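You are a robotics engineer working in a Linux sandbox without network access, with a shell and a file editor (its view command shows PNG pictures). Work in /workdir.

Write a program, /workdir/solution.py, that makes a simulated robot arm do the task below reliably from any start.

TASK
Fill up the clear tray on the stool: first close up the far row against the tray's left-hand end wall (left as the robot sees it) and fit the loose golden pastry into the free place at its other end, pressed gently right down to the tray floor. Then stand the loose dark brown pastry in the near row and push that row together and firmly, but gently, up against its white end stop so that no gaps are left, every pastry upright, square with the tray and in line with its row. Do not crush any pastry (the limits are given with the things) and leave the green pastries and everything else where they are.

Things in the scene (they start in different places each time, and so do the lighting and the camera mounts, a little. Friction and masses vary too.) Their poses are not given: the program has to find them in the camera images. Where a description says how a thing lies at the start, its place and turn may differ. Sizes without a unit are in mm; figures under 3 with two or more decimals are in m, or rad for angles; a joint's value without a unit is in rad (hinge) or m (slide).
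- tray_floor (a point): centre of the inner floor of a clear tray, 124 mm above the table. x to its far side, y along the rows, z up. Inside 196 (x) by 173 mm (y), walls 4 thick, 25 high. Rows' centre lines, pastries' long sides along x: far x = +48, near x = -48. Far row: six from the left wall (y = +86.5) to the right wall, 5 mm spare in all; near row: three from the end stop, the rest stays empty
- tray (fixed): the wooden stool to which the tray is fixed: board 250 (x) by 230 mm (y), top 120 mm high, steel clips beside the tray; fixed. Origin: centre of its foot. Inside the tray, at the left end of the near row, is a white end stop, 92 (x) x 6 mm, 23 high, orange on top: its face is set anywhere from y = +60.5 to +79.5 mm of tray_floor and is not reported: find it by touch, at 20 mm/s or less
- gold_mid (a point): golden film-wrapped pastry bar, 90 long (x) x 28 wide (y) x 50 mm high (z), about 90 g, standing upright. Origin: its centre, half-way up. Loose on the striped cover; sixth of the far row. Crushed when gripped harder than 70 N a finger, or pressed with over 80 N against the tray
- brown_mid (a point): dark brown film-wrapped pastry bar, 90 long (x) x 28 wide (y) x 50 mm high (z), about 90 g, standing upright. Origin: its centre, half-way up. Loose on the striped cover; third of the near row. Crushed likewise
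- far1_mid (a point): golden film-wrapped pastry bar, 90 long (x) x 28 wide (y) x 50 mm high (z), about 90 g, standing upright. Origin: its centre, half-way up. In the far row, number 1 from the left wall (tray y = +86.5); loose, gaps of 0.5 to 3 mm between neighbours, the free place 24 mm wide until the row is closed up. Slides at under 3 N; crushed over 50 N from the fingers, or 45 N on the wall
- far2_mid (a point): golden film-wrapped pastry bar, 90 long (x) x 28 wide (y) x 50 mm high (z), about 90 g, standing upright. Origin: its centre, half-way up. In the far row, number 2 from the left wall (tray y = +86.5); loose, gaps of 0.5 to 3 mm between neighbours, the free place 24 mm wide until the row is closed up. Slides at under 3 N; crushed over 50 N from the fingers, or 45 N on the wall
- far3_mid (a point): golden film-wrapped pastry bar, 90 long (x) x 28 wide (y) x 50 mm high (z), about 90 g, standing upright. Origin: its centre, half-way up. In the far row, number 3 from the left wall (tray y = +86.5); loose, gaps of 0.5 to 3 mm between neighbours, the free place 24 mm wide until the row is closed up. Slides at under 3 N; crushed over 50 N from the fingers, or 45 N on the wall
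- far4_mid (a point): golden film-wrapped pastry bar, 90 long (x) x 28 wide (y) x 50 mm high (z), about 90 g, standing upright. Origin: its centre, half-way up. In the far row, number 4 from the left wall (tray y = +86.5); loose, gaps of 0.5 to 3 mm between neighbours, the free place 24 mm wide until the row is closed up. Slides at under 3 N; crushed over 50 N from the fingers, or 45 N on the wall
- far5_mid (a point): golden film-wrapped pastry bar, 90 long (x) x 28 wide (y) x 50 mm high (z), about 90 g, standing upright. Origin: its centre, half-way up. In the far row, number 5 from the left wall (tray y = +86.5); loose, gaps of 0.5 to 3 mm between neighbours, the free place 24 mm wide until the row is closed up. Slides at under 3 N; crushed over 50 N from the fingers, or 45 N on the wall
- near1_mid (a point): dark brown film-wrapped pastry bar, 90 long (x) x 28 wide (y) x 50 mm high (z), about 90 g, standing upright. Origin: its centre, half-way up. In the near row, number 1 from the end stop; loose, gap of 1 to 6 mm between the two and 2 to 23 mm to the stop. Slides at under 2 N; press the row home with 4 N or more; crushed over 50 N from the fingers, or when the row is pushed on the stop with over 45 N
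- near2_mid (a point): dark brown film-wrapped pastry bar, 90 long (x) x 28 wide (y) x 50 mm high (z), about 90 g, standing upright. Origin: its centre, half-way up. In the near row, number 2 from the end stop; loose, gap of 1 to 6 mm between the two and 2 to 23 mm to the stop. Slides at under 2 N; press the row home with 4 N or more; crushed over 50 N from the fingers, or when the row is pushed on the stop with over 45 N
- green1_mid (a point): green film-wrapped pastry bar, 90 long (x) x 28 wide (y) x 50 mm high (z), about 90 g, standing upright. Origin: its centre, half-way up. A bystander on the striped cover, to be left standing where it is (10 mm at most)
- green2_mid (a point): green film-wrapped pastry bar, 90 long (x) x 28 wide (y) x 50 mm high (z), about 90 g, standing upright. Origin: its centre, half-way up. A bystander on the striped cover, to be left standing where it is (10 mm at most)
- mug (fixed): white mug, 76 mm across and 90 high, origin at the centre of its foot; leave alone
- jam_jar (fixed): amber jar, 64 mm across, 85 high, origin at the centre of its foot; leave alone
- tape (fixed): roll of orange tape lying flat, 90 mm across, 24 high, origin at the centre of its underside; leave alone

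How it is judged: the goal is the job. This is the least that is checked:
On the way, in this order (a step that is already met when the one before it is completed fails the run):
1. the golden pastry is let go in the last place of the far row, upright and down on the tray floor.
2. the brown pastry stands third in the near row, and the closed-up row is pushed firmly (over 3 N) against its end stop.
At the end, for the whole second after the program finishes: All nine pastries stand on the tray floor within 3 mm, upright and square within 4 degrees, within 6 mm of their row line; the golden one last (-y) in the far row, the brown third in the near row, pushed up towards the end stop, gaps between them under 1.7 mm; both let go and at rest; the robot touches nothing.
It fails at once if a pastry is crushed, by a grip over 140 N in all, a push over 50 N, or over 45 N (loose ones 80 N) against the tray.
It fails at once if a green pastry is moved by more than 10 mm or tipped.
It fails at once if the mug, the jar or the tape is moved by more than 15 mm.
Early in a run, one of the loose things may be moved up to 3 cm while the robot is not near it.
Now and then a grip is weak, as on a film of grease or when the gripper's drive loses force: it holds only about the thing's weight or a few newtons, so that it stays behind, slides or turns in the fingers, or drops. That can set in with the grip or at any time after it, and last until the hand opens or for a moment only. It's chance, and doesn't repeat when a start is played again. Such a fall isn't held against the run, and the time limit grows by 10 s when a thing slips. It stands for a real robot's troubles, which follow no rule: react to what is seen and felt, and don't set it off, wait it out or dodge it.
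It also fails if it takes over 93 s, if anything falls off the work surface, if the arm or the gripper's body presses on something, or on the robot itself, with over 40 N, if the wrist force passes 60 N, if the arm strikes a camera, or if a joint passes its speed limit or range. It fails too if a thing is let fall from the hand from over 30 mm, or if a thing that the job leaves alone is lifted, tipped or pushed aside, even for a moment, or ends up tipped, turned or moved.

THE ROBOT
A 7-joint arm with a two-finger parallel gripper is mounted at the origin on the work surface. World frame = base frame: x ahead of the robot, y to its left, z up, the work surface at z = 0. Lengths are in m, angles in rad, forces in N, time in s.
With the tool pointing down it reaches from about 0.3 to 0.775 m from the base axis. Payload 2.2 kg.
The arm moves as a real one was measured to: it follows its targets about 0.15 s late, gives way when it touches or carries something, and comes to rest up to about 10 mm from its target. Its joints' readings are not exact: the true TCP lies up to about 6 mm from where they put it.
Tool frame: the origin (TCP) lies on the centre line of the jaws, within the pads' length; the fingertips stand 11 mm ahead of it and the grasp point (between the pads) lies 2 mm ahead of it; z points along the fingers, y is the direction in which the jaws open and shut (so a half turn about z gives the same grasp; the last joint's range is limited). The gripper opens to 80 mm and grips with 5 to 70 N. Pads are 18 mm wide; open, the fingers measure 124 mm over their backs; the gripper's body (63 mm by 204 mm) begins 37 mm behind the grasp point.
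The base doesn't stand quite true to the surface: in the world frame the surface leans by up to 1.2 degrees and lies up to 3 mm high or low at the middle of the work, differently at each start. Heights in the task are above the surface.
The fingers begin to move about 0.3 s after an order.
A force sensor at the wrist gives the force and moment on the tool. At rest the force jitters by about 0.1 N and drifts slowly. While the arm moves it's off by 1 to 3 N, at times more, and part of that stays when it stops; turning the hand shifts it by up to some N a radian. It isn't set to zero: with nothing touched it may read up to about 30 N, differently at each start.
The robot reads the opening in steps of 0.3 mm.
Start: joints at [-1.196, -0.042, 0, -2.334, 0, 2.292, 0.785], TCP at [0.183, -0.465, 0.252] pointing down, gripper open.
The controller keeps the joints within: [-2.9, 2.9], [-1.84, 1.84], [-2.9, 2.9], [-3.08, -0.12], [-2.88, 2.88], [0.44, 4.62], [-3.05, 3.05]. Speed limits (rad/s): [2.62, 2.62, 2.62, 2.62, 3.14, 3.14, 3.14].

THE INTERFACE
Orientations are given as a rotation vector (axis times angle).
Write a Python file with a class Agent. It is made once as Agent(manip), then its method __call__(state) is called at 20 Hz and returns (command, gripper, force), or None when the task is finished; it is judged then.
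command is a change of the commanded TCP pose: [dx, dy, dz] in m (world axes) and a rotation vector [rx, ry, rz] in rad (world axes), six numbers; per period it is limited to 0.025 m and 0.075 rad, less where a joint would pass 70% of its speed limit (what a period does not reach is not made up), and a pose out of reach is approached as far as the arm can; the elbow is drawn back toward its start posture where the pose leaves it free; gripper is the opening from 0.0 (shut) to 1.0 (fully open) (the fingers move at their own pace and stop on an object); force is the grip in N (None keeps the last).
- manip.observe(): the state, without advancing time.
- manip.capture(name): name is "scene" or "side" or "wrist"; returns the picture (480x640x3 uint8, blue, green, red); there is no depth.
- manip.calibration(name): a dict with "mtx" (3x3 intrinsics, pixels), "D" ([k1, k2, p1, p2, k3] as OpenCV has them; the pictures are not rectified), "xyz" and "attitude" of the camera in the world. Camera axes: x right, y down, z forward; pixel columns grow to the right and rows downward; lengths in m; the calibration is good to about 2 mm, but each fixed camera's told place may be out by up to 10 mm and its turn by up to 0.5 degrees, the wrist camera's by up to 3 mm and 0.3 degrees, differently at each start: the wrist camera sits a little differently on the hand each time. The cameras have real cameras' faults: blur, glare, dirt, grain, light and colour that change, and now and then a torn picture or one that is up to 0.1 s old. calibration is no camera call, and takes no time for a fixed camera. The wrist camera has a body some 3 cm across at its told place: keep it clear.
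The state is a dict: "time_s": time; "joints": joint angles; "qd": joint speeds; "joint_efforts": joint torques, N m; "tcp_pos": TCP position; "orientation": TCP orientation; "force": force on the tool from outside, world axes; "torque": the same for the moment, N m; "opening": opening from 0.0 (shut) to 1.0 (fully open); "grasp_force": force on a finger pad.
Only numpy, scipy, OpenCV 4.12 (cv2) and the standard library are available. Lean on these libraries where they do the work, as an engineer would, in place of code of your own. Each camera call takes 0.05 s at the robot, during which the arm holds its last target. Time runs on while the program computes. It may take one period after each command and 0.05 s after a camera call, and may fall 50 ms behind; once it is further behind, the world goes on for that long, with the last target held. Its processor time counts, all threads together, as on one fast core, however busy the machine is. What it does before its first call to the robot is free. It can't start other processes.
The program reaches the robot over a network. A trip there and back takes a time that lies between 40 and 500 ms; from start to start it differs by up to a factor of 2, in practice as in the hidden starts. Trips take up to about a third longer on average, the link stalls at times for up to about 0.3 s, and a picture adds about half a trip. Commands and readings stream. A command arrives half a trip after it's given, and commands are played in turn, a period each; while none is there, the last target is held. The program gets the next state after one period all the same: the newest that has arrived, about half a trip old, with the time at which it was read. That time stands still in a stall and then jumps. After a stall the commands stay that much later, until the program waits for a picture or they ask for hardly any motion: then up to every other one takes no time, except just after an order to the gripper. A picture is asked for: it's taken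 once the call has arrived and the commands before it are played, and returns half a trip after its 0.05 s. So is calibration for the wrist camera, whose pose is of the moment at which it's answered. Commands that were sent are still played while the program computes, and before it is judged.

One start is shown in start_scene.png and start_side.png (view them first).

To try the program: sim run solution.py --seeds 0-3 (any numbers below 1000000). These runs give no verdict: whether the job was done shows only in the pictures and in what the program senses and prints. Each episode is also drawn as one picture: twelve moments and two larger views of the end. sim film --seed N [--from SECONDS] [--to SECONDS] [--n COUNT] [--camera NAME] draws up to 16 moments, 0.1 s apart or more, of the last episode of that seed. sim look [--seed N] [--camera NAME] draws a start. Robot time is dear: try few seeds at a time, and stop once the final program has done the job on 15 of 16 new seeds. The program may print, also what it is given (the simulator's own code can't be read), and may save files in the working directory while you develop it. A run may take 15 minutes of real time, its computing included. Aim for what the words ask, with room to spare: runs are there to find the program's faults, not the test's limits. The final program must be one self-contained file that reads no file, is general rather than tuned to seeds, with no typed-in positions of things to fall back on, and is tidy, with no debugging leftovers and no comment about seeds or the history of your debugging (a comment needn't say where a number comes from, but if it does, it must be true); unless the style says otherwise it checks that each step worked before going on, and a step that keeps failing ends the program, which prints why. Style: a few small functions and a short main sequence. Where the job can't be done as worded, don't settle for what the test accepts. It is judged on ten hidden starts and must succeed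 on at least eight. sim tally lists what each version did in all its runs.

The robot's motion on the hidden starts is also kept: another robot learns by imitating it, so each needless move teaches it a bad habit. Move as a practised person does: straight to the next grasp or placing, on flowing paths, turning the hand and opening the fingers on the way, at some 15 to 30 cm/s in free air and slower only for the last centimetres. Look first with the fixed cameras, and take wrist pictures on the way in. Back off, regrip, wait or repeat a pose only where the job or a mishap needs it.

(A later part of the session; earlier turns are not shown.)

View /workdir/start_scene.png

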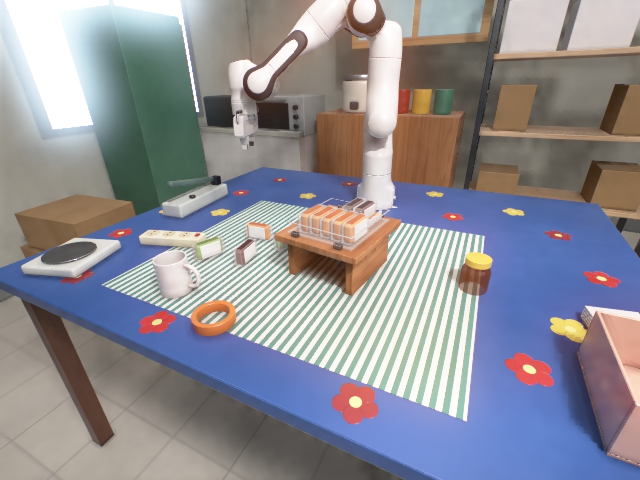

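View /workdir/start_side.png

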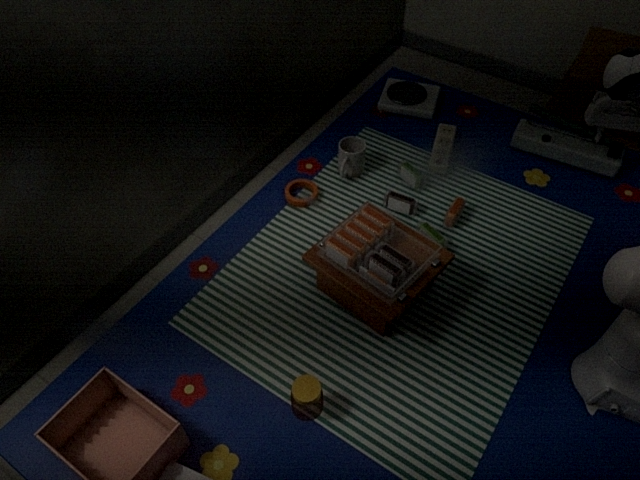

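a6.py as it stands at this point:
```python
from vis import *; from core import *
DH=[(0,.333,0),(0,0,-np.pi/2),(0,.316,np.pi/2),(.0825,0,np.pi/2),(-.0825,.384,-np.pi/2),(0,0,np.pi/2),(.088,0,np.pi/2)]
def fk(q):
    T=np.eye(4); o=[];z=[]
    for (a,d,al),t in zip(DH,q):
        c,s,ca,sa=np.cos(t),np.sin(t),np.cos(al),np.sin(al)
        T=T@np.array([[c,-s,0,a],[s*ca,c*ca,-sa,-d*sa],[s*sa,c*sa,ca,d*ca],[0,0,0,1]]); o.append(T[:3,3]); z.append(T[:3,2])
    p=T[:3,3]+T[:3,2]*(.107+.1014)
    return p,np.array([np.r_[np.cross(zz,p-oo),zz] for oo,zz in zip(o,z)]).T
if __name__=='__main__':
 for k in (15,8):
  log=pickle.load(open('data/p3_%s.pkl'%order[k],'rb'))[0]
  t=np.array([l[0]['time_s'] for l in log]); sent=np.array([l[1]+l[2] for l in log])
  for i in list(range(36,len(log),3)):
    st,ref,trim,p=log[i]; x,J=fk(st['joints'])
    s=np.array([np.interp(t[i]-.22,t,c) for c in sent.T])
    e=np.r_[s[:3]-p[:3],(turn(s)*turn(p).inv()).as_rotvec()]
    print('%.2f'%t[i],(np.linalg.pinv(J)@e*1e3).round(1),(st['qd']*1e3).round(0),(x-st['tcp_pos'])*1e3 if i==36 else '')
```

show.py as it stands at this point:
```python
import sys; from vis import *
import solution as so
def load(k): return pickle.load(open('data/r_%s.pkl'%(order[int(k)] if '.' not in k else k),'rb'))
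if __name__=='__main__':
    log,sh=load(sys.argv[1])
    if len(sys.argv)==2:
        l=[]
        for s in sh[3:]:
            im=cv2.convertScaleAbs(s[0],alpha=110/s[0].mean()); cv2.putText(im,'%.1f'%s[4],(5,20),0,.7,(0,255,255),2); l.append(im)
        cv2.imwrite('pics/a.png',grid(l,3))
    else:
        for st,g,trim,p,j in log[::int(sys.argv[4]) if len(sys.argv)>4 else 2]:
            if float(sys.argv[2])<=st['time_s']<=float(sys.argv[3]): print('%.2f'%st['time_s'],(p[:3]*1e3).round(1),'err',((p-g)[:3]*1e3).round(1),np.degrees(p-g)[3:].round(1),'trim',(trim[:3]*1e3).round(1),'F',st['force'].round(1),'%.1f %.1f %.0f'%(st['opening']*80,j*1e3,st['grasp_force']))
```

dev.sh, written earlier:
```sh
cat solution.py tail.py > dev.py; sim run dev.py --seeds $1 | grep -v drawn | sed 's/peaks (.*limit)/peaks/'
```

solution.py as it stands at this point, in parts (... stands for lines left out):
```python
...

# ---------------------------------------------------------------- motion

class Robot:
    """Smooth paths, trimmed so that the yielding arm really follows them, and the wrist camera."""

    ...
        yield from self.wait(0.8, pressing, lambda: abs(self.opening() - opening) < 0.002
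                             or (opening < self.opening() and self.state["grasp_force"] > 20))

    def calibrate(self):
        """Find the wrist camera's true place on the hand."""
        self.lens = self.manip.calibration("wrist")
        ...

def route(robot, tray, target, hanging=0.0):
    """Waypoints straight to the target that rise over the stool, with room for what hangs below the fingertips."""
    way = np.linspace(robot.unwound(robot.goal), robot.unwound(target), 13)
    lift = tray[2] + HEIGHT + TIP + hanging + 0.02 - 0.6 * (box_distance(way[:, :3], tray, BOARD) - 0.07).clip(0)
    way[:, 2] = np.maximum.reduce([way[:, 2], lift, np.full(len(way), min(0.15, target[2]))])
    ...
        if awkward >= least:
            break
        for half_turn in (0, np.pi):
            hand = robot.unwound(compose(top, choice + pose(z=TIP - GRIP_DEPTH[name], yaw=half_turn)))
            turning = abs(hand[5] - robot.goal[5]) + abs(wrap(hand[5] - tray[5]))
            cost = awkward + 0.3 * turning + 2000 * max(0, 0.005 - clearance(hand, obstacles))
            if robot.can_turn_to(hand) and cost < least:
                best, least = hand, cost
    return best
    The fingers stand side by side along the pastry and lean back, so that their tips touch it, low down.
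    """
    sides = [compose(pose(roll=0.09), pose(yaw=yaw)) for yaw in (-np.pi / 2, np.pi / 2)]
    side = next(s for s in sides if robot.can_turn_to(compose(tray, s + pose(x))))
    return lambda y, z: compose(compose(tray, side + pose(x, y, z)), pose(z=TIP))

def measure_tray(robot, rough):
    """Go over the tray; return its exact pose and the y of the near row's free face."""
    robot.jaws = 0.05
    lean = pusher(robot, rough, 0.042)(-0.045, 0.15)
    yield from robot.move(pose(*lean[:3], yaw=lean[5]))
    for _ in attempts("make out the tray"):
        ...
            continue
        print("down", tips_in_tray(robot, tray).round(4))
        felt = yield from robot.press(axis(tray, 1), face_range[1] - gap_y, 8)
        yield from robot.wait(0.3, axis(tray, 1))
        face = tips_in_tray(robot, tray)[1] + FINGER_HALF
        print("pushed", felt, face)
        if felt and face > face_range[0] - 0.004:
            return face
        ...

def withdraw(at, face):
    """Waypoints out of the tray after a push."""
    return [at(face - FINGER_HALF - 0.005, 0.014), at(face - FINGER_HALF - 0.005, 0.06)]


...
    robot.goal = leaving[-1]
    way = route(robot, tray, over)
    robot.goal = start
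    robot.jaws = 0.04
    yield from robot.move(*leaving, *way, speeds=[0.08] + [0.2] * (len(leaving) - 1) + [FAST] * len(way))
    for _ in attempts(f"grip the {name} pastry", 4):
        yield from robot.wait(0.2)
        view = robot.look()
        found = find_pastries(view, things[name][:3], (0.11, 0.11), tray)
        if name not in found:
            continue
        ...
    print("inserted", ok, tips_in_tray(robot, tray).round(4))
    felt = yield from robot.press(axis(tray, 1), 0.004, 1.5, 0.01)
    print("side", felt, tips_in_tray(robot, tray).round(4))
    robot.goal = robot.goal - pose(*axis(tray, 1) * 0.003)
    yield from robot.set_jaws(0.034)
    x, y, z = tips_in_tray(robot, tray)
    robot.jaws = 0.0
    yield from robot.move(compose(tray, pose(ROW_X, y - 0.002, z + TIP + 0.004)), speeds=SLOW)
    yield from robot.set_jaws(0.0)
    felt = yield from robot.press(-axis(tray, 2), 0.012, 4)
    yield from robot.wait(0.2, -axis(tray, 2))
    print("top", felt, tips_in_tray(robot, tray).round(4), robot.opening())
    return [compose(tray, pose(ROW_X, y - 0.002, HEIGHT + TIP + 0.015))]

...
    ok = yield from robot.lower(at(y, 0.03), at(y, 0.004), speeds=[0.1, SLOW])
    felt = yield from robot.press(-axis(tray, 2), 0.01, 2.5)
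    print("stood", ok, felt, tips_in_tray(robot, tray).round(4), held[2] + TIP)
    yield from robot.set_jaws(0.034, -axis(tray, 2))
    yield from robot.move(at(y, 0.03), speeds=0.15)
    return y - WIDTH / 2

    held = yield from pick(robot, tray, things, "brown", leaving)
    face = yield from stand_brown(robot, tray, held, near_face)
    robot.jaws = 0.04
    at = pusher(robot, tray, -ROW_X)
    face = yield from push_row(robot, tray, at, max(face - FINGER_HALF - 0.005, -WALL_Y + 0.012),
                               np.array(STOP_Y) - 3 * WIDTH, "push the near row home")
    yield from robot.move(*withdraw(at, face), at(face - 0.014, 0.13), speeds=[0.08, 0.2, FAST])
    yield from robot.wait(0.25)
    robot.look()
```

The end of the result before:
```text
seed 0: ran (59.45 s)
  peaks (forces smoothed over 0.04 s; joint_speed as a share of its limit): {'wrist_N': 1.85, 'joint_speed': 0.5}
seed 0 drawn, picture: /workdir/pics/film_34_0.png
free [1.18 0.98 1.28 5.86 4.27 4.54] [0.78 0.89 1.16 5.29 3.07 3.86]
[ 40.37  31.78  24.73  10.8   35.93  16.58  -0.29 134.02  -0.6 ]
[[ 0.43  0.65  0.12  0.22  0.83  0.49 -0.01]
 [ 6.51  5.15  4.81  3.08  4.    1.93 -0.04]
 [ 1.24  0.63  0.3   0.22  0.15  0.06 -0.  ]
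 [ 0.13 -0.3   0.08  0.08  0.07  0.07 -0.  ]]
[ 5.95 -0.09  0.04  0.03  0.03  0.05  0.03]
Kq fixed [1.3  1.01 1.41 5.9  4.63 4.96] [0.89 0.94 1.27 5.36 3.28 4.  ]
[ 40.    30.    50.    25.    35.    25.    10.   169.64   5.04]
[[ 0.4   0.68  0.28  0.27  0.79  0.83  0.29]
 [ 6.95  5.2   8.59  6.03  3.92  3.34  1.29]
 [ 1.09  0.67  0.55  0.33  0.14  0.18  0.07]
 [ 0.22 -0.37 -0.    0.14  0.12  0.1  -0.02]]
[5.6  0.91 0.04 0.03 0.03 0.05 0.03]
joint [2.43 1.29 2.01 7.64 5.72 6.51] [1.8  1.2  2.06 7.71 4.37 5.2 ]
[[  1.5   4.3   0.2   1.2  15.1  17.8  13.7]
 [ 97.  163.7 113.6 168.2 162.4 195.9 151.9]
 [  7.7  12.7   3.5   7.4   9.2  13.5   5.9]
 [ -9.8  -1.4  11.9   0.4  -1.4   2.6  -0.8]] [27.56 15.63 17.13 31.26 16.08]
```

```bash
cd /workdir; cat > ed.py <<'E'
import re
s=open('solution.py').read()
a=s.index('class Robot:'); b=s.index('    def calibrate(self):')
s=s[:a]+'''def twist(a, b):
    """The shift and rotation vector that take pose b to pose a."""
    return np.r_[a[:3] - b[:3], (turn(a) * turn(b).inv()).as_rotvec()]


def arm_jacobian(joints, tcp):
    links = zip((0, 0, 0, 0.0825, -0.0825, 0, 0.088), (0.333, 0, 0.316, 0, 0.384, 0, 0), (0, -1, 1, 1, -1, 1, 1))
    origin, frame, columns = np.zeros(3), Rotation.identity(), []
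    for (a, d, side), angle in zip(links, joints):
        origin = origin + frame.apply([a, -side * d, d * (side == 0)])
        frame = frame * Rotation.from_euler("XZ", [side * np.pi / 2, angle])
        spin = frame.apply([0, 0, 1])
        columns.append(np.r_[np.cross(spin, tcp - origin), spin])
    return np.transpose(columns)


class Robot:
    """Smooth paths, corrected so that the yielding arm really follows them, the fingers and the wrist camera."""

    FLIP = Rotation.from_euler("x", np.pi)
    # The arm as a spring, fitted to recorded motion: how far the target must lead to overcome each joint's drag.
    JOINT_SPRING, TOOL_SPRING = np.diag([40, 30, 50, 25, 35, 25, 10]), np.diag([170, 170, 170, 5, 5, 5])
    FRICTION = np.array([0.35, 0.62, 0.25, 0.25, 0.7, 0.76, 0.27])
    DAMPING = np.array([7.0, 5.2, 8.6, 6.0, 3.9, 3.3, 1.3])
    INERTIA = np.array([1.0, 0.6, 0.5, 0.3, 0.13, 0.16, 0.06])
    LAG = 0.24

    def __init__(self, manip):
        self.manip, self.state = manip, manip.observe()
        self.goal = self.sent = self.pose()
        self.times, self.goals = np.arange(-12, 0) * PERIOD, np.tile(self.goal, (12, 1))
        self.trim, self.sliding = np.zeros(6), np.zeros(7)
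        self.pressing = np.zeros(3)
        self.jaws, self.mount, self.lens = JAWS, None, None

    def pose(self):
        attitude = Rotation.from_rotvec(self.state["orientation"]) * self.FLIP
        return unwound(np.r_[self.state["tcp_pos"], attitude.as_euler("xyz")])

    def opening(self):
        return self.state["opening"] * JAWS

    def lead(self):
        """How far the target has to lead the path, two periods back, to move the arm along it."""
        ahead, after, here, before, behind = (twist(goal, self.goals[-3]) for goal in self.goals[:-6:-1])
        jacobian = arm_jacobian(self.state["joints"], self.state["tcp_pos"])
        speed, gain = (np.linalg.pinv(jacobian) @ v for v in ((after - before) / 0.1, (ahead + behind - 2 * here) / 0.01))
        self.sliding = np.clip(self.sliding + np.clip(speed * PERIOD / 0.002, -0.6, 0.6), -1, 1)
        drag = self.FRICTION * self.sliding + self.DAMPING * speed + self.INERTIA * gain
        return jacobian @ np.linalg.solve(self.JOINT_SPRING + jacobian.T @ self.TOOL_SPRING @ jacobian, drag)

    def learn_trim(self):
        """Integrate the remaining error, except along axes on which the arm is moving fast or pressing."""
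        moments = self.state["time_s"] - self.LAG + np.array([-0.1, 0, 0.1])
        before, due, after = np.transpose([np.interp(moments, self.times, column) for column in self.goals.T])
        pace = np.abs(twist(after, before)) / 0.2 / np.repeat([0.04, 0.15], 3)
        error, limit = twist(due, self.pose()), np.repeat([0.01, 0.04], 3)
        error[:3] -= self.pressing * (self.pressing @ error[:3])
        self.trim = np.clip(self.trim + 0.1 * error / (1 + pace ** 2) / (1 + pace @ pace / 25), -limit, limit)

    def step(self, goal):
        self.goal, self.goals = goal, np.vstack([self.goals[1:], goal])
        self.times = np.r_[self.times[1:], self.state["time_s"]]
        self.learn_trim()
        offset, here = self.trim + self.lead(), self.goals[-3]
        previous = self.sent
        self.sent = np.r_[here[:3] + offset[:3], (Rotation.from_rotvec(offset[3:]) * turn(here)).as_euler("xyz")]
        yield twist(self.sent, previous), self.jaws / JAWS, 30.0

    def path(self, way, speeds):
        """Goals, one a period, through the waypoints, with the corners rounded."""
        way = np.array([self.goal, *map(unwound, way)])
        legs = np.diff(way, axis=0)
        times = np.maximum(np.linalg.norm(legs[:, :3], axis=1) / speeds, np.linalg.norm(legs[:, 3:], axis=1) / 1.1)
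        times, window = np.r_[0, np.cumsum(times)], np.hanning(11)[1:-1]
        ticks = np.arange(2 - len(window), times[-1] / PERIOD + len(window)) * PERIOD
        return np.transpose([np.convolve(np.interp(ticks, times, c), window / window.sum(), "valid") for c in way.T])

    def move(self, *way, speeds=FAST):
        for goal in self.path(way, speeds):
            yield from self.step(goal)

    def lower(self, *way, speeds):
        """Move down through the waypoints; stop and return False if something is in the way."""
        rest = self.state["force"][2]
        for goal in [*self.path(way, speeds), *[unwound(way[-1])] * 3]:
            if self.state["force"][2] - rest > 6:
                self.pressing = np.array([0, 0, -1.0])
                self.ease()
                return False
            yield from self.step(goal)
        return True

    def press(self, direction, travel, force, speed=CREEP):
        """Creep along a direction until the force is felt, and keep it on; False if not within the travel."""
        rest, start, self.pressing = self.state["force"], self.pose(), direction
        for _ in range(int((travel + 0.003 * force) / speed / PERIOD) + 8):
            if (rest - self.state["force"]) @ direction > force:
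                return True
            if (self.pose() - start)[:3] @ direction > travel:
                break
            yield from self.step(self.goal + pose(*direction * speed * PERIOD))
        return False

    def ease(self):
        """Stop pressing: take the goal back to where the hand was held up."""
        back = pose(*self.pressing * (self.pressing @ (self.pose() - self.goal)[:3]))
        self.goal, self.pressing = self.goal + back, np.zeros(3)
        self.goals[:] = self.goal

    def wait(self, seconds, until=lambda: False):
        for _ in range(round(seconds / PERIOD)):
            if until():
                break
            yield from self.step(self.goal)

    def set_jaws(self, opening):
        """Order an opening and wait until the fingers have reached it or grip something."""
        self.jaws = opening
        yield from self.wait(0.35)
        yield from self.wait(0.8, lambda: abs(self.opening() - opening) < 0.002
                             or (opening < self.opening() and self.state["grasp_force"] > 20))

'''+s[b:]
s=s.replace('''def twist(a, b):''','''def unwound(p):
    """The same hand pose, its yaw written as the wrist has to turn to it."""
    middle = np.arctan2(p[1], p[0]) + np.pi / 4
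    return np.r_[p[:5], middle + wrap(p[5] - middle)]


def wrist_allows(p):
    return abs(unwound(p)[5] - np.arctan2(p[1], p[0]) - np.pi / 4) < 2.93


def twist(a, b):''')
s=s.replace('robot.unwound','unwound').replace('robot.can_turn_to','wrist_allows')
s=s.replace('''        yield from robot.wait(0.3, axis(tray, 1))
        face = tips_in_tray(robot, tray)[1] + FINGER_HALF
''','''        yield from robot.wait(0.3)
        face = tips_in_tray(robot, tray)[1] + FINGER_HALF
        robot.ease()
''')
s=s.replace('''    robot.goal = robot.goal - pose(*axis(tray, 1) * 0.003)
''','''    robot.ease()
''').replace('''    yield from robot.wait(0.2, -axis(tray, 2))
''','''    yield from robot.wait(0.2)
    robot.ease()
''').replace("yield from robot.set_jaws(0.034, -axis(tray, 2))","robot.ease()\n    yield from robot.set_jaws(0.034)")
s=s.replace('''    robot.jaws = 0.04
    yield from robot.move(*leaving, *way, speeds=[0.08] + [0.2] * (len(leaving) - 1) + [FAST] * len(way))''','''    robot.jaws = 0.04
    yield from robot.move(*leaving, *way, speeds=[0.02] + [0.12] * (len(leaving) - 1) + [FAST] * len(way))''')
s=s.replace("[0.08, 0.2, FAST]","[0.02, 0.12, FAST]").replace("robot.jaws = 0.05\n","robot.jaws = 0.04\n")
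s=s.replace("[at(face - FINGER_HALF - 0.005, 0.014), at(face - FINGER_HALF - 0.005, 0.06)]","[at(face - FINGER_HALF - 0.007, 0.013), at(face - FINGER_HALF - 0.008, 0.06)]")
open('solution.py','w').write(s)
E
python3 ed.py; python3 -c "
from a6 import *; import solution as so
q=np.array([.1,.3,.2,-2,.1,2.2,.5]); p,J=fk(q); print(abs(so.arm_jacobian(q,p)-J).max())"; bash dev.sh 0;python3 show.py 0; python3 show.py 0 4 21 3
```

View /workdir/pics/a.png

```text
2.220446049250313e-16
seed 0: ran (42.59 s, 0.54 s of it while the program computed)
  peaks: {'wrist_N': 12.74, 'joint_speed': 0.46}
  printed:
    5.36 tray [ 0.5625  0.2577  0.1297 -0.0049 -0.0078 -0.1465] 0.4278 [-0.0481  0.0123  0.05  ] 0.5909
    5.36 {'golden': array([ 0.515 , -0.1175,  0.05  ,  0.    ,  0.    , -0.5236]), 'green': array([ 0.605 , -0.2675,  0.05  ,  0.    ,  0.    ,  0.1309]), 'other green': array([ 0.335 , -0.17  ,  0.05  ,  0.    ,  0.    , -0.1309]), 'brown': array([ 0.4525, -0.2425,  0.05  ,  0.    ,  0.    ,  0.    ]), 'mug': array([ 0.428, -0.07 ,  0.085,  0.   ,  0.   ,  0.   ])}
    7.62 down [ 0.0475 -0.0744  0.0109]
    9.62 pushed True -0.051
    12.33 label [ 0.5231 -0.094   0.0503 -0.      0.     -0.5588] 0.4501
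    12.33 grasp [ 0.     0.     0.001 -0.     0.    -0.   ]
    14.52 held [-0.     -0.0006 -0.0002  0.0028 -0.0001  0.0007] 0.0276
    17.08 far5 [ 0.0434 -0.0348  0.05  ] 0.3696 0.0276
    18.78 inserted True [ 0.0482 -0.0706  0.0514]
    19.38 side True [ 0.0477 -0.0672  0.0523]
    21.43 top True [ 0.0465 -0.0708  0.0509] 0.0006
    24.60 label [ 0.4551 -0.234   0.051   0.      0.     -0.0943] 0.5777
    24.60 grasp [-0.     0.    -0.003  0.     0.    -0.   ]
    26.78 held [-0.0002 -0.0005  0.0033 -0.0065  0.0022  0.0029] 0.0276
    30.36 far5 [ 0.0431 -0.0354  0.0498] 0.6449 0.0276
    31.11 stood False True [-0.0451 -0.0353  0.0814] 0.0143
    35.06 down [-0.0494 -0.0657  0.011 ]
    39.46 pushed True -0.0031
    41.27 key 1.2179
1 run
4.14 [561.  -15.1 322.3] err [ -6.9 -70.9  12.7] [ 0.2 -0.4  1.6] trim [ 1.2 -1.4  1.2] F [  8.5  11.2 -23.1] 40.1 40.0 0
4.29 [562.2  25.  315.7] err [ -8.6 -70.8  12.4] [ 0.2 -0.3  1.7] trim [ 1.5 -1.4  1. ] F [  8.2  12.9 -21.9] 40.1 40.0 0
4.44 [565.4  63.9 304.9] err [ -8.3 -71.7   7.8] [ 0.1 -0.1  1.8] trim [ 1.9 -1.3  1.1] F [  8.3  12.4 -23.2] 40.1 40.0 0
4.59 [571.  103.3 299.5] err [ -5.5 -71.8   8.6] [0.2 0.1 1.8] trim [ 2.  -1.3  1.2] F [  9.3  12.4 -23.4] 40.1 40.0 0
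4.74 [575.4 143.1 294.5] err [ -3.2 -61.2   8.1] [0.2 0.2 1.5] trim [ 2.  -1.3  1.2] F [  9.   11.8 -22. ] 40.1 40.0 0
4.89 [578.7 181.3 288.4] err [ -0.5 -31.5   3.5] [0.2 0.4 0.7] trim [ 1.9 -1.3  1.2] F [  9.2  12.9 -22.2] 40.1 40.0 0
5.04 [579.6 207.1 284.1] err [ 0.3 -5.9 -0.8] [0.1 0.6 0.2] trim [ 1.7 -1.2  1.4] F [  8.7  13.6 -23.2] 40.1 40.0 0
5.19 [579.3 212.5 283.1] err [ 0.  -0.6 -1.8] [0.2 0.5 0.2] trim [ 1.7 -1.   1.9] F [  8.6  12.4 -22.6] 40.1 40.0 0
5.77 [580.5 212.6 283.2] err [0.5 1.  1.1] [ 0.5 -0.1  0.1] trim [ 1.4 -0.9  2.3] F [  8.9  12.4 -22.7] 40.1 40.0 0
5.92 [580.7 212.1 283.1] err [-3.1  8.3 16.5] [ 0.4 -1.1 -0. ] trim [ 1.1 -0.8  2.6] F [  8.9  12.6 -22.4] 40.1 40.0 0
6.07 [582.1 207.1 279.4] err [-7.8 15.8 38.1] [ 0.  -2.7 -0.4] trim [ 0.8 -0.5  2.7] F [  8.6  13.8 -21.1] 40.1 40.0 0
6.22 [586.  196.  261.5] err [-9.5 16.1 44.6] [-0.4 -2.5 -0.4] trim [ 0.8 -0.4  2.6] F [  8.4  11.2 -21.3] 40.1 40.0 0
6.37 [590.9 183.8 234.1] err [-7.1  8.9 33.7] [-0.5 -1.4 -0.2] trim [ 0.8 -0.3  2.6] F [  8.2  11.9 -22.8] 40.1 40.0 0
6.52 [595.8 174.5 210.3] err [-2.5  0.  20.8] [-0.5 -0.4 -0.1] trim [ 1.  -0.2  2.6] F [  7.9  11.2 -23.4] 40.1 40.0 0
6.67 [598.5 171.  195.8] err [ 0.  -4.2 15.6] [-0.5 -0.  -0.2] trim [1.1 0.6 2.6] F [  9.5  12.3 -22.7] 40.1 40.0 0
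6.82 [599.1 170.9 186.4] err [ 0.4 -5.7 14. ] [-0.5  0.  -0.2] trim [0.8 1.6 2.5] F [  9.   12.  -22.4] 40.1 40.0 0
6.97 [598.4 174.8 177.8] err [-0.5 -2.4 12.7] [-0.4 -0.1  0.1] trim [0.8 2.1 2.4] F [  8.7  12.4 -22.2] 40.1 40.0 0
7.12 [597.9 178.8 170.1] err [-1.1  1.7 12. ] [-0.2 -0.2  0.2] trim [1.  1.8 2.4] F [  8.5  13.2 -21.9] 40.1 40.0 0
7.27 [598.1 178.7 162.8] err [-0.8  1.5  8.7] [-0.1 -0.3  0.2] trim [1.2 1.3 2.3] F [  8.4  12.9 -22.4] 40.1 40.0 0
7.42 [598.4 177.3 156.1] err [-0.6  0.1  2.7] [ 0.  -0.4  0. ] trim [1.4 1.1 2.2] F [  8.4  12.6 -22.4] 40.1 40.0 0
7.57 [598.3 176.5 152.7] err [-0.6 -0.7 -0.7] [-0.  -0.5 -0. ] trim [1.6 1.3 2.4] F [  8.9  12.7 -22.6] 40.1 40.0 0
7.72 [598.4 176.4 152.3] err [-0.9 -3.1 -1.1] [ 0.1 -0.6 -0. ] trim [1.7 1.3 2.7] F [  8.9  12.8 -22.3] 40.1 40.0 0
7.87 [598.4 176.7 152.2] err [-1.2 -5.2 -1.2] [ 0.1 -0.6  0. ] trim [1.8 1.2 3.1] F [  9.   12.5 -22.2] 40.1 40.0 0
8.02 [598.8 178.6 152.9] err [-1.2 -5.7 -0.5] [ 0.2 -0.6  0.1] trim [2.  1.2 3.4] F [  8.6  12.2 -22.4] 40.1 40.0 0
8.17 [599.8 181.1 154.5] err [-0.6 -5.5  1.1] [ 0.3 -0.4  0.1] trim [2.  1.2 3.2] F [  8.4  12.3 -22.3] 40.1 40.0 0
8.32 [599.8 183.2 155. ] err [-0.9 -5.8  1.6] [ 0.3 -0.2 -0. ] trim [1.9 1.2 2.8] F [  8.7  12.  -22.5] 40.1 40.0 0
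8.47 [599.9 185.1 155. ] err [-1.1 -6.3  1.6] [ 0.2 -0.1 -0. ] trim [2.  1.2 2.3] F [  8.4  11.5 -21.9] 40.1 40.0 0
8.62 [600.3 187.2 154.9] err [-1.1 -6.6  1.6] [ 0.2 -0.1 -0. ] trim [2.  1.2 1.8] F [  8.6  11.1 -21.9] 40.1 40.0 0
8.77 [600.7 189.3 154.9] err [-1.1 -6.9  1.6] [ 0.1 -0.   0. ] trim [2.  1.2 1.4] F [  8.8  10.9 -21.3] 40.1 40.0 1
8.92 [600.9 190.2 154.9] err [-1.2 -8.3  1.5] [ 0.  -0.1  0. ] trim [2.  1.2 0.9] F [  7.8   9.1 -20.3] 40.1 40.0 2
9.07 [601.  190.3 154.9] err [ -1.5 -10.6   1.6] [-0.1 -0.3  0.1] trim [2.  1.2 0.4] F [  7.3   7.4 -20.1] 40.1 40.0 3
9.22 [601.  190.5 154.9] err [ -1.8 -12.8   1.6] [-0.1 -0.4  0.1] trim [ 2.   1.2 -0. ] F [  6.8   5.6 -19.4] 40.1 40.0 3
9.37 [601.  190.5 154.9] err [ -1.9 -13.5   1.6] [-0.1 -0.5  0.1] trim [ 2.   1.2 -0.5] F [  6.4   4.1 -18.7] 40.1 40.0 4
9.52 [601.  190.6 154.9] err [ -2.  -13.5   1.6] [-0.1 -0.5  0.1] trim [ 2.   1.2 -1. ] F [  5.7   3.  -17.9] 40.1 40.0 5
9.67 [601.  190.6 154.9] err [0.1 0.1 1.5] [-0.1 -0.5  0. ] trim [ 2.   1.2 -1.4] F [  5.9   2.5 -17.7] 40.1 40.0 5
9.82 [600.9 189.8 154.5] err [0.2 0.5 0.9] [-0.3 -0.3 -0.4] trim [ 2.   1.3 -1.8] F [  8.9  11.7 -21.7] 40.1 40.0 0
9.97 [600.3 189.6 152. ] err [-0.1  2.9 -2. ] [-0.7  0.  -0.8] trim [ 2.1  1.5 -1.6] F [  8.4  12.2 -22.5] 40.1 40.0 0
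10.12 [600.  188.8 151.3] err [ 0.   4.5 -6.9] [-0.9  0.3 -0.2] trim [ 2.3  1.5 -1. ] F [  9.1  12.8 -22.5] 40.1 40.0 0
10.27 [600.7 185.1 151.9] err [  1.    1.8 -19.7] [-0.9  0.6  0.4] trim [ 2.2  1.5 -0.3] F [  8.4  12.4 -22.9] 40.1 40.0 0
10.42 [602.  182.5 158.5] err [  2.6   0.1 -31. ] [-0.5  1.   0.2] trim [1.8 1.8 0. ] F [  8.7  12.6 -22.6] 40.1 40.0 0
10.57 [602.3 182.7 173.5] err [  6.1  11.6 -31.5] [-0.   1.5 -2.5] trim [1.2 1.9 0.2] F [  8.9  12.1 -22.5] 40.1 40.0 0
10.72 [601.1 180.5 193.3] err [ 13.8  40.8 -17.3] [ 0.2  2.  -9.3] trim [0.7 2.  0.3] F [  9.2  13.2 -21. ] 40.1 40.0 0
10.87 [595.4 162.8 209.4] err [19.  61.8 -0.4] [  0.3   2.4 -15. ] trim [0.6 1.9 0.3] F [  8.   13.3 -21.6] 40.1 40.0 0
11.02 [583.9 126.6 214.4] err [18.  63.  12.2] [  0.5   2.5 -16.7] trim [0.6 1.9 0.1] F [  8.8  12.4 -21.1] 40.1 40.0 0
11.17 [570.5  88.7 210.8] err [14.6 60.5 24.5] [  0.4   2.5 -16.5] trim [ 0.6  1.9 -0.1] F [  6.1  13.9 -22.2] 40.1 40.0 0
11.32 [561.8  53.4 200. ] err [16.  61.5 26.8] [  1.2   2.5 -16.5] trim [ 0.6  1.9 -0.1] F [  6.3  12.6 -21.2] 40.1 40.0 0
11.47 [552.2  17.2 182.4] err [17.2 63.5 16.4] [  1.8   1.8 -16.9] trim [ 0.6  1.9 -0.1] F [  6.4  13.1 -24.3] 40.1 40.0 0
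11.62 [541.7 -19.9 169.7] err [17.3 64.1  9.5] [  1.7   1.4 -17.1] trim [ 0.6  1.9 -0.2] F [  5.2  12.9 -22.5] 40.1 40.0 0
11.77 [531.5 -58.6 162.6] err [14.6 51.9  6.5] [  1.7   0.9 -14.5] trim [ 0.6  1.9 -0.1] F [  5.   12.4 -22.2] 40.1 40.0 0
11.92 [521.5 -94.2 157.1] err [ 6.5 23.2  2.1] [ 1.4  0.2 -7.8] trim [ 0.5  1.9 -0.1] F [  5.4  11.8 -21.8] 40.1 40.0 0
12.07 [ 515.4 -113.3  154.3] err [ 0.4  4.2 -0.7] [ 0.9 -0.3 -2.5] trim [0.6 1.8 0.1] F [  4.   11.9 -22.9] 40.1 40.0 0
12.22 [ 514.6 -116.2  154.2] err [-0.4  1.3 -0.6] [ 0.4 -0.5 -0.1] trim [0.7 1.4 0.4] F [  4.1  12.9 -22.3] 40.1 40.0 0
12.57 [ 514.5 -116.7  154.2] err [-1.6 -2.5  5.5] [ 0.3 -0.5  0.6] trim [0.8 1.2 0.6] F [  4.2  13.3 -22.6] 40.1 40.0 0
12.72 [ 514.4 -116.7  153.9] err [ -5.3 -12.8  25.1] [ 0.2 -0.5  1.5] trim [1.  1.1 0.6] F [  4.1  13.1 -22. ] 40.1 40.0 0
12.87 [ 515.1 -112.4  144.4] err [ -7.5 -16.8  39.9] [ 0.1 -0.3  1.6] trim [1.4 1.2 0.5] F [  3.5  12.1 -21.5] 40.1 40.0 0
13.02 [519.2 -99.3 121.1] err [-3.9 -5.2 37.4] [ 0.  -0.4  0.7] trim [1.6 1.2 0.5] F [  4.7  12.5 -22.8] 40.1 40.0 0
13.17 [521.6 -92.6  96.5] err [-1.5  1.5 25.6] [ 0.  -0.3  0.2] trim [1.9 1.  0.5] F [  4.   13.5 -22.4] 40.1 40.0 0
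13.32 [522.7 -92.6  78.2] err [-0.4  1.5 15.2] [-0.1 -0.2  0.1] trim [2.1 0.6 0.5] F [  4.4  12.7 -23.1] 40.1 40.0 0
13.47 [523.5 -92.7  67.4] err [ 0.3  1.3 11.4] [-0.2  0.   0. ] trim [2.  0.3 0.5] F [  3.9  13.3 -22.3] 40.1 40.0 0
13.62 [523.6 -92.8  60.1] err [0.5 1.3 8.1] [-0.2  0.2  0. ] trim [ 1.9 -0.1  0.5] F [  4.1  13.4 -22.9] 40.1 40.0 0
13.77 [523.3 -92.7  53.6] err [0.2 1.4 2.3] [-0.2  0.2  0. ] trim [ 1.8 -0.5  0.5] F [  4.1  13.1 -22.2] 40.1 40.0 0
13.92 [522.8 -92.6  50.4] err [-0.4  1.4 -0.9] [-0.3  0.2  0. ] trim [ 1.9 -0.9  0.7] F [  3.9  13.1 -22.7] 40.1 40.0 0
14.07 [522.9 -92.6  50.3] err [-0.2  1.4 -1. ] [-0.2  0.2  0. ] trim [ 2.  -1.3  1.1] F [  4.1  13.3 -22.3] 40.1 0.0 0
14.22 [523.1 -92.7  50.4] err [ 0.   1.3 -1. ] [-0.2  0.1  0. ] trim [ 2.  -1.7  1.4] F [  4.2  13.1 -22.4] 40.1 0.0 0
14.37 [523.4 -92.9  50.5] err [ 0.3  1.1 -0.8] [-0.2  0.1  0. ] trim [ 1.9 -2.1  1.6] F [  4.1  13.2 -22.4] 37.1 0.0 0
14.52 [523.5 -93.5  50.6] err [ 0.3  0.5 -0.9] [-0.2  0.  -0. ] trim [ 1.8 -2.3  1.9] F [  4.1  13.3 -23. ] 27.6 0.0 30
14.67 [523.4 -94.   50.6] err [ 0.3  0.1 -7.3] [-0.2  0.  -0.1] trim [ 1.8 -2.4  2.1] F [  4.2  13.  -23.1] 27.6 0.0 30
14.82 [523.6 -94.3  50.8] err [  0.5  -0.2 -27.7] [-0.1 -0.  -0.1] trim [ 1.7 -2.3  2.3] F [  4.   13.2 -23.7] 27.6 0.0 30
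14.97 [525.1 -94.6  60.2] err [  2.   -0.5 -45.1] [-0.1 -0.1 -0.1] trim [ 1.3 -2.2  2.5] F [  3.9  13.1 -24.3] 27.6 0.0 30
15.12 [525.  -94.5  86. ] err [  1.8  -0.6 -46.3] [-0.3  0.3 -0.2] trim [ 0.9 -2.1  2.5] F [  4.4  13.4 -23.1] 27.6 0.0 30
15.27 [523.8 -94.2 115.4] err [ -1.5  -8.1 -42.5] [-0.3  0.5 -0.8] trim [ 0.7 -2.1  2.5] F [  4.4  13.2 -23.3] 27.6 0.0 30
15.42 [522.9 -93.6 141.9] err [ -9.4 -32.9 -38.1] [-0.2  0.5 -3. ] trim [ 0.8 -2.   2.6] F [  4.1  11.9 -22.2] 27.6 0.0 30
15.57 [524.9 -83.1 165.2] err [-16.6 -55.7 -35.5] [ 0.   0.5 -4.9] trim [ 1.  -2.   2.6] F [  3.9  11.1 -23.2] 27.6 0.0 30
15.72 [534.1 -55.  187.3] err [-16.6 -61.2 -34.1] [ 0.4  0.4 -5.8] trim [ 1.  -2.   2.6] F [  4.5  12.4 -22.1] 27.6 0.0 30
15.87 [544.  -19.7 208. ] err [-16.  -59.6 -33.6] [ 0.7  0.4 -6.1] trim [ 1.1 -1.9  2.6] F [  4.7  13.7 -23.8] 27.6 0.0 30
16.02 [553.4  14.  228.4] err [-16.4 -61.4 -27.8] [ 0.7  0.4 -6.4] trim [ 1.1 -1.9  2.6] F [  3.1  12.2 -23.2] 27.6 0.0 30
16.17 [562.6  47.1 248.4] err [-17.7 -66.4 -12.1] [ 0.7  0.3 -6.8] trim [ 1.1 -1.9  2.6] F [  3.5  11.9 -22.9] 27.6 0.0 30
16.32 [571.2  82.2 262.4] err [-19.5 -69.1   2.6] [ 0.7 -0.  -6.9] trim [ 1.2 -1.9  2.5] F [  3.7  12.3 -22.1] 27.6 0.0 30
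16.47 [582.9 120.  262.4] err [-14.4 -55.2   7.7] [ 0.6 -0.1 -5.7] trim [ 1.3 -1.9  2.3] F [  2.4  12.4 -22.6] 27.6 0.0 30
16.62 [594.  155.4 258.4] err [ -4.6 -24.4   7.5] [ 0.5 -0.3 -3.1] trim [ 1.3 -1.8  2.2] F [  3.4  12.8 -23.8] 27.6 0.0 30
16.77 [597.5 175.3 253.1] err [-1.1 -4.6  2.4] [ 0.4 -0.3 -1. ] trim [ 1.3 -1.6  2.1] F [  2.9  13.3 -23.2] 27.6 0.0 30
16.92 [596.8 179.2 249.9] err [-1.8 -0.7 -0.8] [ 0.2 -0.3 -0.5] trim [ 1.8 -1.3  2.2] F [  3.   12.1 -23.4] 27.6 0.0 30
17.18 [597.5 179.4 249.2] err [-1.1 -0.5 -0.4] [ 0.1 -0.3 -0.5] trim [ 2.2 -1.1  2.7] F [  2.8  12.  -23.2] 27.6 0.0 30
17.33 [597.9 179.5 249.4] err [-0.8 -0.3  6. ] [ 0.  -0.3 -0.5] trim [ 2.5 -1.   3.1] F [  2.9  12.  -23.2] 27.6 0.0 30
17.48 [598.  179.4 247.9] err [-0.7 -0.4 14.7] [-0.1 -0.3 -0.4] trim [ 2.6 -0.8  3.2] F [  2.9  12.1 -23.3] 27.6 0.0 30
17.63 [598.9 179.6 241.5] err [ 0.1 -0.6 17.7] [-0.2 -0.2 -0.5] trim [ 2.7 -0.7  3.1] F [  3.   12.7 -23.2] 27.6 0.0 30
17.78 [599.6 179.4 230.6] err [ 0.6 -2.  13.6] [-0.2 -0.1 -0.5] trim [ 2.5 -0.7  3. ] F [  2.7  12.  -23.3] 27.6 0.0 30
17.93 [600.1 179.5 220.7] err [ 0.8 -2.9  9.6] [-0.3  0.  -0.4] trim [ 2.2 -0.4  2.9] F [  2.8  12.3 -23.1] 27.6 0.0 30
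18.08 [600.3 180.7 214.2] err [ 1.  -1.9  9. ] [-0.3  0.1 -0.3] trim [ 1.8 -0.1  3. ] F [  3.1  12.3 -23.4] 27.6 0.0 30
18.23 [600.2 181.7 208.9] err [ 0.8 -0.9  9.7] [-0.4 -0.  -0.1] trim [1.5 0.2 3. ] F [  2.6  11.6 -23.4] 27.6 0.0 30
18.38 [599.8 181.7 203.1] err [ 0.4 -0.8  8.3] [-0.4 -0.1  0. ] trim [1.4 0.4 3. ] F [  3.3  12.2 -22.6] 27.6 0.0 30
18.53 [599.6 181.5 197.2] err [ 0.2 -1.   3.7] [-0.4 -0.1  0.1] trim [1.3 0.7 2.9] F [  2.6  12.  -22.9] 27.6 0.0 30
18.68 [599.4 181.4 193.2] err [-0.1 -1.2 -0.3] [-0.5 -0.1  0.2] trim [1.3 1.1 3.1] F [  2.7  12.2 -23.5] 27.6 0.0 30
18.83 [599.5 181.3 192.8] err [-0.1 -2.2 -0.6] [-0.5 -0.1  0.3] trim [1.3 1.2 3.3] F [  1.4  11.8 -19.8] 27.6 0.0 32
18.98 [599.5 181.4 192.8] err [-0.3 -3.6 -0.6] [-0.6 -0.2  0.4] trim [1.2 1.2 3.5] F [  0.7  10.8 -18.2] 27.6 0.0 33
19.13 [599.7 181.4 192.9] err [-0.3 -5.1 -0.5] [-0.6 -0.2  0.4] trim [1.1 1.2 3.6] F [  1.3  10.3 -20.9] 27.6 0.0 32
19.28 [599.6 182.8 193.3] err [-0.6 -5.1 -0.1] [-0.5 -0.2  0.3] trim [1.  1.2 3.7] F [  2.5  11.9 -23.4] 27.6 0.0 30
19.43 [599.5 184.6 193.7] err [-0.2 -0.1  0.3] [-0.3 -0.2  0.2] trim [1.1 1.2 3.7] F [  2.7  11.7 -23.4] 27.6 34.0 30
19.58 [599.6 184.4 193.7] err [-0.1 -0.3  0.3] [-0.2 -0.1  0. ] trim [1.1 1.3 3.6] F [  3.   12.2 -23.3] 27.6 34.0 30
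19.73 [599.9 183.4 193.7] err [ 0.2 -1.3  0.3] [-0.1 -0.1 -0. ] trim [1.1 1.6 3.5] F [  2.9  12.  -22.9] 27.6 34.0 10
19.88 [599.9 183.6 193.8] err [ 0.2 -0.9  0.2] [ 0.  -0.  -0.1] trim [1.  1.9 3.4] F [  2.7  12.  -22.5] 33.6 0.0 0
20.03 [599.7 184.3 193.8] err [ 0.2  1.1 -1.7] [ 0.1  0.  -0. ] trim [1.  2.1 3.3] F [  2.9  12.1 -22.5] 33.9 0.0 0
20.18 [600.  184.3 194. ] err [ 0.7  2.6 -3.4] [ 0.1 -0.   0.1] trim [1.  2.1 3.3] F [  2.7  12.2 -22.6] 33.9 0.0 0
20.33 [601.  182.  196.5] err [ 1.8  0.5 -1.3] [ 0.3 -0.   0.7] trim [0.6 2.2 3.3] F [  3.   11.9 -22.8] 22.3 0.0 0
20.48 [601.3 179.3 200.2] err [ 2.  -2.2  2.4] [0.5 0.1 1.1] trim [0.  2.7 2.9] F [  2.7  11.8 -22.3] 7.7 0.0 0
20.63 [601.  179.  200.6] err [ 1.7 -2.5  2.9] [0.5 0.2 1.1] trim [-0.5  3.4  2. ] F [  2.9  11.9 -22.8] 0.6 0.0 0
20.78 [600.5 179.1 200.4] err [ 1.3 -2.4  4.2] [0.5 0.2 1.1] trim [-1.   4.2  1.7] F [  2.7  11.8 -22.5] 0.6 0.0 0
20.93 [599.6 180.1 199.6] err [ 0.3 -1.4  5.9] [0.5 0.3 1.2] trim [-1.2  4.7  1.7] F [  2.8  11.9 -22.6] 0.6 0.0 0
```

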